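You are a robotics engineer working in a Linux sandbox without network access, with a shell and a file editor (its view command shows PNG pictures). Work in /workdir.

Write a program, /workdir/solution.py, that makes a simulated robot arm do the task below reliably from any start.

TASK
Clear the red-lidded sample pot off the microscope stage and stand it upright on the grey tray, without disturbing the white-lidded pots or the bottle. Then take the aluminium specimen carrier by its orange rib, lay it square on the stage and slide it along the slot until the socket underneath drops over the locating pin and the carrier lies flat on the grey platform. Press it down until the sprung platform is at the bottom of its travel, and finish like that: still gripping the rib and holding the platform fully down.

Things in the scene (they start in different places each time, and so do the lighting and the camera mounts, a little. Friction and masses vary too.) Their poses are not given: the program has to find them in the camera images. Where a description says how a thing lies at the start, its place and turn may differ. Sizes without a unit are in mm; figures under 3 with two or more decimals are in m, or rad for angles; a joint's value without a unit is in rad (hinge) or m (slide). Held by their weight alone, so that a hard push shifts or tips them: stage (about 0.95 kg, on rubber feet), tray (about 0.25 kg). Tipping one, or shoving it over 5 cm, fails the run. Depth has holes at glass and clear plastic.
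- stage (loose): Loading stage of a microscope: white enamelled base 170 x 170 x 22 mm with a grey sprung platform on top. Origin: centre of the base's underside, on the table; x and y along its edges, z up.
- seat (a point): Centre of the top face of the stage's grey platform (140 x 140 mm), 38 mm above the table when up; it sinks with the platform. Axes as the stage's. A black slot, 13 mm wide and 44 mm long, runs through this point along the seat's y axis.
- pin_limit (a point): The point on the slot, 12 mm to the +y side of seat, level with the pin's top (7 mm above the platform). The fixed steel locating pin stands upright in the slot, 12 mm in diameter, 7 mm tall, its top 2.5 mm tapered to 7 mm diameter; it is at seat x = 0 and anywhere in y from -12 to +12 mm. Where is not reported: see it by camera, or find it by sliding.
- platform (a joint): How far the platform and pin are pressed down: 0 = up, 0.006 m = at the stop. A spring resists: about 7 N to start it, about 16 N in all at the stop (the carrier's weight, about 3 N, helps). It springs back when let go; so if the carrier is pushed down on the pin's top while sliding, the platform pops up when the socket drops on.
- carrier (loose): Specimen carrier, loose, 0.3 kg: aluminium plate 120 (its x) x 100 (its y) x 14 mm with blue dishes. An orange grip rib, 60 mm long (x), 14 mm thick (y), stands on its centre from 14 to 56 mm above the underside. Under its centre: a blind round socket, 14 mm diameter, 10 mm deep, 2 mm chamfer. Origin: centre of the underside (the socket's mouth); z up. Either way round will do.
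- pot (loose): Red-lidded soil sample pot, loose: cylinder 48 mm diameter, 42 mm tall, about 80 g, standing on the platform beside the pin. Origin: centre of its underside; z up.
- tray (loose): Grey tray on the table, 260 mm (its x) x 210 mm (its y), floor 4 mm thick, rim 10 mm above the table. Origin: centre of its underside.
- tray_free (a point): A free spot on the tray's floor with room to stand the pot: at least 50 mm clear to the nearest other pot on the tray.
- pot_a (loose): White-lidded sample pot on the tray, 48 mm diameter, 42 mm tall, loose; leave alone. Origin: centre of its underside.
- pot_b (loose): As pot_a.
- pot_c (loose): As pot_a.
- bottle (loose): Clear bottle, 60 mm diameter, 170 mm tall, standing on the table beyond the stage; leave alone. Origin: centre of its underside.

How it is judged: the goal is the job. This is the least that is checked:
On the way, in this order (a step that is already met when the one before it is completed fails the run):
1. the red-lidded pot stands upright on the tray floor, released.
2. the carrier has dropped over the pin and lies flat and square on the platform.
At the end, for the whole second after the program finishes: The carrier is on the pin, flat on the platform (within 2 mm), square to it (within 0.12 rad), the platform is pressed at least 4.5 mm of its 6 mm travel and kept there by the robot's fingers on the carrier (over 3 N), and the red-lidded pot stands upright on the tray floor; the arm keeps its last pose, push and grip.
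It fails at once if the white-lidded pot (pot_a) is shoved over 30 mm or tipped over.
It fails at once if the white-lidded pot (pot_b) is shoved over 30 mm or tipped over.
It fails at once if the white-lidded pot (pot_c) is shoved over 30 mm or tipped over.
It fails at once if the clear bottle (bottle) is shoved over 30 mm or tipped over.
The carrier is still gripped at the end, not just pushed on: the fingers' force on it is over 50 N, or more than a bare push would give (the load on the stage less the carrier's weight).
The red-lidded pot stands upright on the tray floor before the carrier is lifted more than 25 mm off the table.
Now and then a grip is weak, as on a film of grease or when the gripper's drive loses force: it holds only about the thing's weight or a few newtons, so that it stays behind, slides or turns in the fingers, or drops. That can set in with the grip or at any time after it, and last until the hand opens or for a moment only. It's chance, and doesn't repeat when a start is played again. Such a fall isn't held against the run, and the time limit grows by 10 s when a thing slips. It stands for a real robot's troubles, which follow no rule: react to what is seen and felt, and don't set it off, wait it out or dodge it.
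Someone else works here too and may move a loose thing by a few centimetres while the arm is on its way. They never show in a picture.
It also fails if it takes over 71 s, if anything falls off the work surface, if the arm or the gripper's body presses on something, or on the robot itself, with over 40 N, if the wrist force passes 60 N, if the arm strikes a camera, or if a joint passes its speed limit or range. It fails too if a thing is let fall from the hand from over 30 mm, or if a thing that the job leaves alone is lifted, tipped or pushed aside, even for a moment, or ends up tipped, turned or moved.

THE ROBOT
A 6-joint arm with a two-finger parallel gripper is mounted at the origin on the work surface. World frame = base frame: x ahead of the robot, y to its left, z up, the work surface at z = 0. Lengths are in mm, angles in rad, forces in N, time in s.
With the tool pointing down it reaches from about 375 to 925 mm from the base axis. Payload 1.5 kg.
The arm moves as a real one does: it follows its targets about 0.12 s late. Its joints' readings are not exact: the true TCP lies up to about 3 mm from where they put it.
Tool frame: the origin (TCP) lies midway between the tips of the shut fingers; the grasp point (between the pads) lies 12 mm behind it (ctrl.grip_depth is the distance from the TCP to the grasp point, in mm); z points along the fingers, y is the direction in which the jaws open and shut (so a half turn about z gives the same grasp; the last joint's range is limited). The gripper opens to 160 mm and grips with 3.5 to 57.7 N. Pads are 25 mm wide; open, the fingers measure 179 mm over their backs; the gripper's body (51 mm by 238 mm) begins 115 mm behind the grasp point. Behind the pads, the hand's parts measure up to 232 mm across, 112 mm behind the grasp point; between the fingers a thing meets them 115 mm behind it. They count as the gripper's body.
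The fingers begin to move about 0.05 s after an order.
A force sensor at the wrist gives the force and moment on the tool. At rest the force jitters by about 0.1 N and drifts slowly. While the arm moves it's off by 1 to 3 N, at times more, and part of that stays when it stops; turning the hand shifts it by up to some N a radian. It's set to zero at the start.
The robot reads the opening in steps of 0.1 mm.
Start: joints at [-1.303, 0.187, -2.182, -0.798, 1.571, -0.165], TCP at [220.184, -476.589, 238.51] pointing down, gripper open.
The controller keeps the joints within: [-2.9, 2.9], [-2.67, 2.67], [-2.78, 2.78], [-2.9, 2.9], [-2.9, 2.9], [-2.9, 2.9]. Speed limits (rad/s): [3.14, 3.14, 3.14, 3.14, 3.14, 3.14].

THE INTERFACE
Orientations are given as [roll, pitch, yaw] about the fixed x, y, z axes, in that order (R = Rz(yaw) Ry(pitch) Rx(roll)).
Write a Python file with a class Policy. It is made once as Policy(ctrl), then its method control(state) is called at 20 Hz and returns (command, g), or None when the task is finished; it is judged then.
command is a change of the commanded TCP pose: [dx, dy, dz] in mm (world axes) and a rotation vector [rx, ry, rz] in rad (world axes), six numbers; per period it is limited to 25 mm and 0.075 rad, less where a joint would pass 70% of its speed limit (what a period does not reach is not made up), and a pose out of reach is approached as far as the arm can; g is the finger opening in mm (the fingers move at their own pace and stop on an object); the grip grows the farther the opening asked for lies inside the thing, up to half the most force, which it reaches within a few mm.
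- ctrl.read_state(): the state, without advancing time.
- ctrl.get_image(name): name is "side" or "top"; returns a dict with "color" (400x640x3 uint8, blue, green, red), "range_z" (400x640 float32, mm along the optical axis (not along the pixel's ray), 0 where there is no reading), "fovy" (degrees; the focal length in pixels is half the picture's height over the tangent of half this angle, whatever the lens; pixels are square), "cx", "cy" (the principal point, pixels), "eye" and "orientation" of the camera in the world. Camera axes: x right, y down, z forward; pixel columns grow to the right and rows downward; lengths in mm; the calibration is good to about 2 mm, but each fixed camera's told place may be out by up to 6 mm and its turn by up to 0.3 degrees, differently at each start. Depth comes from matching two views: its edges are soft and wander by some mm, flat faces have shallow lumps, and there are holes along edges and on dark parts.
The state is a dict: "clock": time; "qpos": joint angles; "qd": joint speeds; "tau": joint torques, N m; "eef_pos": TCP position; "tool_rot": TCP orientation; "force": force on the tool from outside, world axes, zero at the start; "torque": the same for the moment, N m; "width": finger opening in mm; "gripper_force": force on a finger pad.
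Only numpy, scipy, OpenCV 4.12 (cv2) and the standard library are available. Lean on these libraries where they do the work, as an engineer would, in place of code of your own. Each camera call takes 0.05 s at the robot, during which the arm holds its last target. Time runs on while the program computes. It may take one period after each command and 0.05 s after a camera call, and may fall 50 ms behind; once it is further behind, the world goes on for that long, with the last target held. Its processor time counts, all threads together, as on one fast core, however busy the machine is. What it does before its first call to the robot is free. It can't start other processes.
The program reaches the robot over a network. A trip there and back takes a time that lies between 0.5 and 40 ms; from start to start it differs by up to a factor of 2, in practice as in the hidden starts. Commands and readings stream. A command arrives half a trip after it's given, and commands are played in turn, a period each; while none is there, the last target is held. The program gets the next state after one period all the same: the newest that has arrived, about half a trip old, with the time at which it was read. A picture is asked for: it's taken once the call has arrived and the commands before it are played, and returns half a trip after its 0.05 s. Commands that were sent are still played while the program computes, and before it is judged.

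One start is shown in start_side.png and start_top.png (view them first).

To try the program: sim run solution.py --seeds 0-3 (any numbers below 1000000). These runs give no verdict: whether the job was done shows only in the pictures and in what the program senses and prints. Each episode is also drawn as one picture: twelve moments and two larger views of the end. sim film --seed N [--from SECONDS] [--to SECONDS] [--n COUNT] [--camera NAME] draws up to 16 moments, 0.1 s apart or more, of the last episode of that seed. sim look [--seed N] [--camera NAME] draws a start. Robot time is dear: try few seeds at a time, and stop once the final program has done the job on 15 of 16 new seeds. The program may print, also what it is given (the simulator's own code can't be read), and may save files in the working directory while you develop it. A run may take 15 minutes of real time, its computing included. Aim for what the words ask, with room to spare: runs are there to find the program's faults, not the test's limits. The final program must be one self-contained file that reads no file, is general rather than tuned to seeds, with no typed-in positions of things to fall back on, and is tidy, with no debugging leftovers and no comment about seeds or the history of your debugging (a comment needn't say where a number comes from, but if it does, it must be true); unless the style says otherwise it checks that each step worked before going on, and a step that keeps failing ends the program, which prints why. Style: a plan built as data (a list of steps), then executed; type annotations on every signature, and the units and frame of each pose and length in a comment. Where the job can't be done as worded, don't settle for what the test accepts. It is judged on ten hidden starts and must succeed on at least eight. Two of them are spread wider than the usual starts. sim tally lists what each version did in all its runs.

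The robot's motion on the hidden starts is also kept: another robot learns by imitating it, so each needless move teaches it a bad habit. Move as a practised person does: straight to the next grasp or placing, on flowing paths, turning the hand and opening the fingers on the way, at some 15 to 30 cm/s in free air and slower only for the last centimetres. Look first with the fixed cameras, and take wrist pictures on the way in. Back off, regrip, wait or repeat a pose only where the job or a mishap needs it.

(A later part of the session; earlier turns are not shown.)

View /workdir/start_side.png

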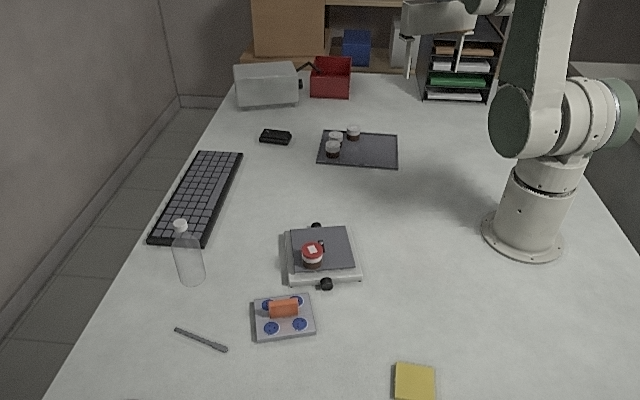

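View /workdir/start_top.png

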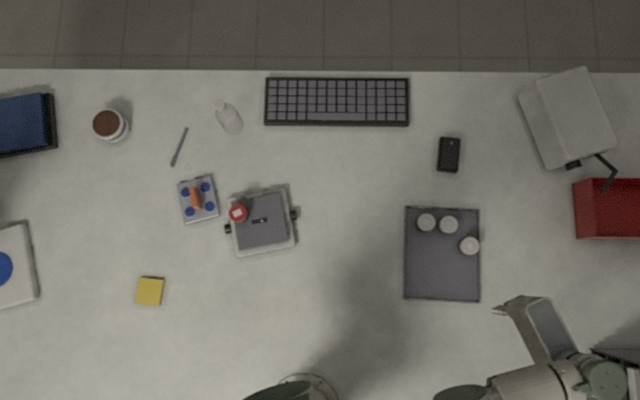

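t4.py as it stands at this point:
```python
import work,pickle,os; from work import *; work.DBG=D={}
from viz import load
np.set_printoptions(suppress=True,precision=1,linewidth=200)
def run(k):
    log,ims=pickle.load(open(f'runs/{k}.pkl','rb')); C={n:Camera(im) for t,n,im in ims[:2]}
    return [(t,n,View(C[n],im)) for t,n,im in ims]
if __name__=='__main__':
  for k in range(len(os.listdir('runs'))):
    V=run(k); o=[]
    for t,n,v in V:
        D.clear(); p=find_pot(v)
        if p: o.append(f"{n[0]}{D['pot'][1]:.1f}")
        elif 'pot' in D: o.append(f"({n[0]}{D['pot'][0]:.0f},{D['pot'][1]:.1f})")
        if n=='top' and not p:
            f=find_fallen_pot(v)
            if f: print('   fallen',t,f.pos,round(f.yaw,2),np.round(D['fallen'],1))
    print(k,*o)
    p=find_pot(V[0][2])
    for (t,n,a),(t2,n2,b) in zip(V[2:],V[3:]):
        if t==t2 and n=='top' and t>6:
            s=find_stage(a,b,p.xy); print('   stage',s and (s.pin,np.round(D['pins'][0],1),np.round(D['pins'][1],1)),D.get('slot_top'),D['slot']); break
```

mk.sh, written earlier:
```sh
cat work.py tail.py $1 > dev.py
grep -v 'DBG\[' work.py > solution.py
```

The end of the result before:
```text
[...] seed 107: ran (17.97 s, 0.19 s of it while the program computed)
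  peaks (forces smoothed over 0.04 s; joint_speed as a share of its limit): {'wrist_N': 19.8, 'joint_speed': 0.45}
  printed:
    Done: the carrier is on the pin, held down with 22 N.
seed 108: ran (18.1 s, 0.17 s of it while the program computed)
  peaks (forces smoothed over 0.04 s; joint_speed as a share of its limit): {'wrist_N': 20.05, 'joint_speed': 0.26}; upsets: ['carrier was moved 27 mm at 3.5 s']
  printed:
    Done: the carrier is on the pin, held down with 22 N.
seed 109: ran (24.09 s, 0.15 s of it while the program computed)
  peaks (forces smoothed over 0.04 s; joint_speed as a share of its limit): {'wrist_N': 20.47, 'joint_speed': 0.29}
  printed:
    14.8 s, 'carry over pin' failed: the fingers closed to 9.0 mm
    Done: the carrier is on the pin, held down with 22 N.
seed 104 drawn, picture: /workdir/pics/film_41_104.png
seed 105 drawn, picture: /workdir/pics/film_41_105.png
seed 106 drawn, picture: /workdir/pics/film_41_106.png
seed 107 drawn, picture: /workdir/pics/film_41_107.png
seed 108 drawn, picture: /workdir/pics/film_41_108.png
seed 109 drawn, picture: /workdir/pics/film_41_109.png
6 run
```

```bash
cd /workdir; sim run solution.py --seeds 110-115; sim tally | tail -4; python3 - <<'E'
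import cv2,glob,numpy as np
t=[]
for s in range(100,116):
    im=cv2.imread(glob.glob(f'pics/film_*_{s}.png')[0]); a=np.hstack([im[830:1050,340:500],im[830:1050,780:1060]]).copy(); cv2.putText(a,str(s),(5,15),0,.5,(0,255,255)); t.append(a)
cv2.imwrite('o1.png',np.vstack([np.hstack(t[i:i+4]) for i in range(0,16,4)]))
E
```

View /workdir/o1.png

```text
seed 110: ran (23.17 s, 0.19 s of it while the program computed)
  peaks (forces smoothed over 0.04 s; joint_speed as a share of its limit): {'wrist_N': 19.4, 'joint_speed': 0.22}
  printed:
    Done: the carrier is on the pin, held down with 22 N.
seed 111: ran (58.62 s, 0.19 s of it while the program computed)
  peaks (forces smoothed over 0.04 s; joint_speed as a share of its limit): {'wrist_N': 21.34, 'joint_speed': 0.37}
  printed:
    22.9 s, 'seat on pin' failed: the socket did not find the pin
    36.4 s, 'seat on pin' failed: the socket did not find the pin
    49.9 s, 'seat on pin' failed: the socket did not find the pin
    Done: the carrier is on the pin, held down with 23 N.
seed 112: ran (18.75 s, 0.17 s of it while the program computed)
  peaks (forces smoothed over 0.04 s; joint_speed as a share of its limit): {'wrist_N': 20.07, 'joint_speed': 0.24}
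  printed:
    Done: the carrier is on the pin, held down with 23 N.
seed 113: ran (18.91 s, 0.17 s of it while the program computed)
  peaks (forces smoothed over 0.04 s; joint_speed as a share of its limit): {'wrist_N': 19.08, 'joint_speed': 0.32}
  printed:
    Done: the carrier is on the pin, held down with 22 N.
seed 114: ran (19.12 s, 0.15 s of it while the program computed)
  peaks (forces smoothed over 0.04 s; joint_speed as a share of its limit): {'wrist_N': 20.99, 'joint_speed': 0.29}
  printed:
    Done: the carrier is on the pin, held down with 23 N.
seed 115: ran (18.79 s, 0.15 s of it while the program computed)
  peaks (forces smoothed over 0.04 s; joint_speed as a share of its limit): {'wrist_N': 19.61, 'joint_speed': 0.26}
  printed:
    Done: the carrier is on the pin, held down with 22 N.
seed 110 drawn, picture: /workdir/pics/film_47_110.png
seed 111 drawn, picture: /workdir/pics/film_47_111.png
seed 112 drawn, picture: /workdir/pics/film_47_112.png
seed 113 drawn, picture: /workdir/pics/film_47_113.png
seed 114 drawn, picture: /workdir/pics/film_47_114.png
seed 115 drawn, picture: /workdir/pics/film_47_115.png
6 run
version 11, dev.py: 1 runs, on seeds 12; peak wrist force 21 N, highest fall 0 mm, largest shift of a thing to be left alone 0 mm
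version 12, dev.py: 2 runs, on seeds 13-14; peak wrist force 30 N, highest fall 0 mm, largest shift of a thing to be left alone 0 mm
version 13, dev.py: 1 runs, on seeds 12; peak wrist force 28 N, highest fall 0 mm, largest shift of a thing to be left alone 0 mm
version 14, solution.py as it stands: 16 runs, on seeds 100-115; peak wrist force 22 N, highest fall 0 mm, largest shift of a thing to be left alone 0 mm
```

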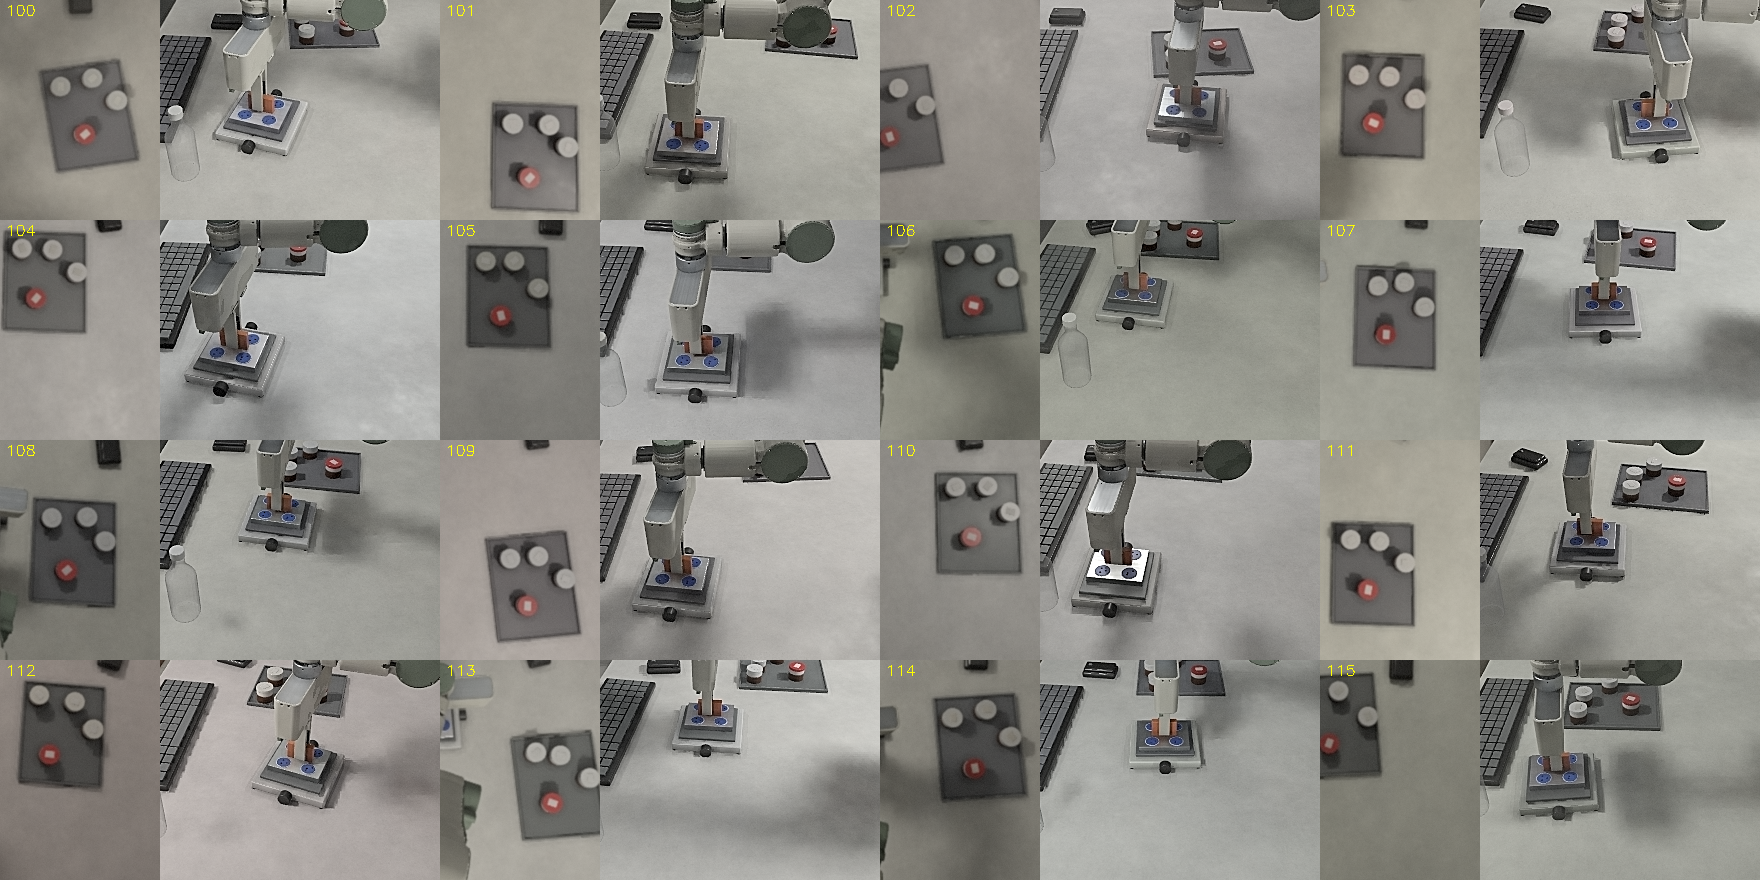

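```bash
cd /workdir; sh mk.sh; sim run dev.py --seeds 110-111
```

```text
seed 110: ran (23.04 s, 0.16 s of it while the program computed)
  peaks (forces smoothed over 0.04 s; joint_speed as a share of its limit): {'wrist_N': 20.54, 'joint_speed': 0.22}
  printed:
      0.00 survey: pot=(80.91 25.80) dish=0.93 tray=0.80 room=46.00 
      5.12 grip pot: pot=(82.32 25.77) pick=[-0.01 -0.57  0.  ] 
      8.82 stand pot on tray: touch=0.08 
      8.82 find pin: stage=(0.57 P[628.26 157.04  38.  ]0.001 0.77 15.98) slot=(0.54 -10.92 0.42-12.74j) 
      14.36 grip carrier: dish=0.93 pick=[0.17 0.49 0.  ] 
      14.36 check pot: tray=0.79 pot=(46.80 25.27) potroom=49.87 
      17.12 carry over pin: track=(0.52 0.00+0.00j -0.00) rise=-0.79 dish=0.93 change=[-0.68 -1.19 -0.  ] grip=[ -0.7   -1.19 -22.41] 
      20.18 seat on pin: slide=7.19 ride=0.4
      21.74 press: rise=0.70 dish=0.93 change=[ 0.16 -0.44  0.  ] end=((32.18 0.70-10.74j) 22.45 32.18) 
    Done: the carrier is on the pin, held down with 22 N.
      saved 21
seed 111: ran (18.52 s, 0.15 s of it while the program computed)
  peaks (forces smoothed over 0.04 s; joint_speed as a share of its limit): {'wrist_N': 21.07, 'joint_speed': 0.37}
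  printed:
      0.00 survey: pot=(80.59 26.39) dish=0.95 tray=0.87 room=53.57 
      4.62 grip pot: pot=(78.25 26.35) pick=[ 0.32 -0.92  0.  ] 
      7.57 stand pot on tray: touch=0.48 
      7.57 find pin: stage=(0.69 P[606.4  -35.86  38.  ]0.071 0.91 -7.53) slot=(0.70 -8.45 -0.12+0.88j) 
      11.89 grip carrier: dish=0.94 pick=[-0.48  1.23 -0.  ] 
      11.89 check pot: tray=0.87 pot=(48.30 25.54) potroom=61.39 
      14.62 carry over pin: track=(0.47 0.00-0.00j 0.00) rise=0.33 dish=0.83 change=[-3.07 -4.78 -0.  ] grip=[ -3.4   -4.55 -22.47] 
      15.62 seat on pin:  ride=-0.1
      17.23 press: rise=0.61 dish=0.85 change=[ 0.96 -0.5  -0.01] end=((31.75 1.69+0.18j) 22.74 31.75) 
    Done: the carrier is on the pin, held down with 23 N.
      saved 20
seed 110 drawn, picture: /workdir/pics/film_49_110.png
seed 111 drawn, picture: /workdir/pics/film_49_111.png
2 run
```

View /workdir/pics/film_47_111.png

```bash
cd /workdir; cat > t10.py <<'E'
from t4 import *
def patch(v,xy,z,half=45,n=300):
    g=np.linspace(half,-half,n); G=xy+(g[:,None]+1j*g[None,:])
    return cv2.normalize(cv2.remap(v.grey,v.camera.project(raised(G,z)).astype('f4'),None,cv2.INTER_CUBIC),None,0,255,cv2.NORM_MINMAX).astype('u1')
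V=[v for t,n,v in run(21) if 8<t<9]
im=cv2.imread('pics/film_47_111.png')
cv2.imwrite('o1.png',np.hstack([patch(v,628+155j,38,h) for v in V for h in (45,110)]))
f=[im[y:y+90,x:x+90] for x,y in ((100,325),(400,325),(700,325),(1000,325),(100,550),(400,550),(700,550),(1000,550))]
cv2.imwrite('o2.png',cv2.resize(np.vstack([np.hstack(f[:4]),np.hstack(f[4:])]),None,fx=4,fy=4,interpolation=cv2.INTER_CUBIC))
E
python3 t10.py
```

View /workdir/o1.png

View /workdir/o2.png

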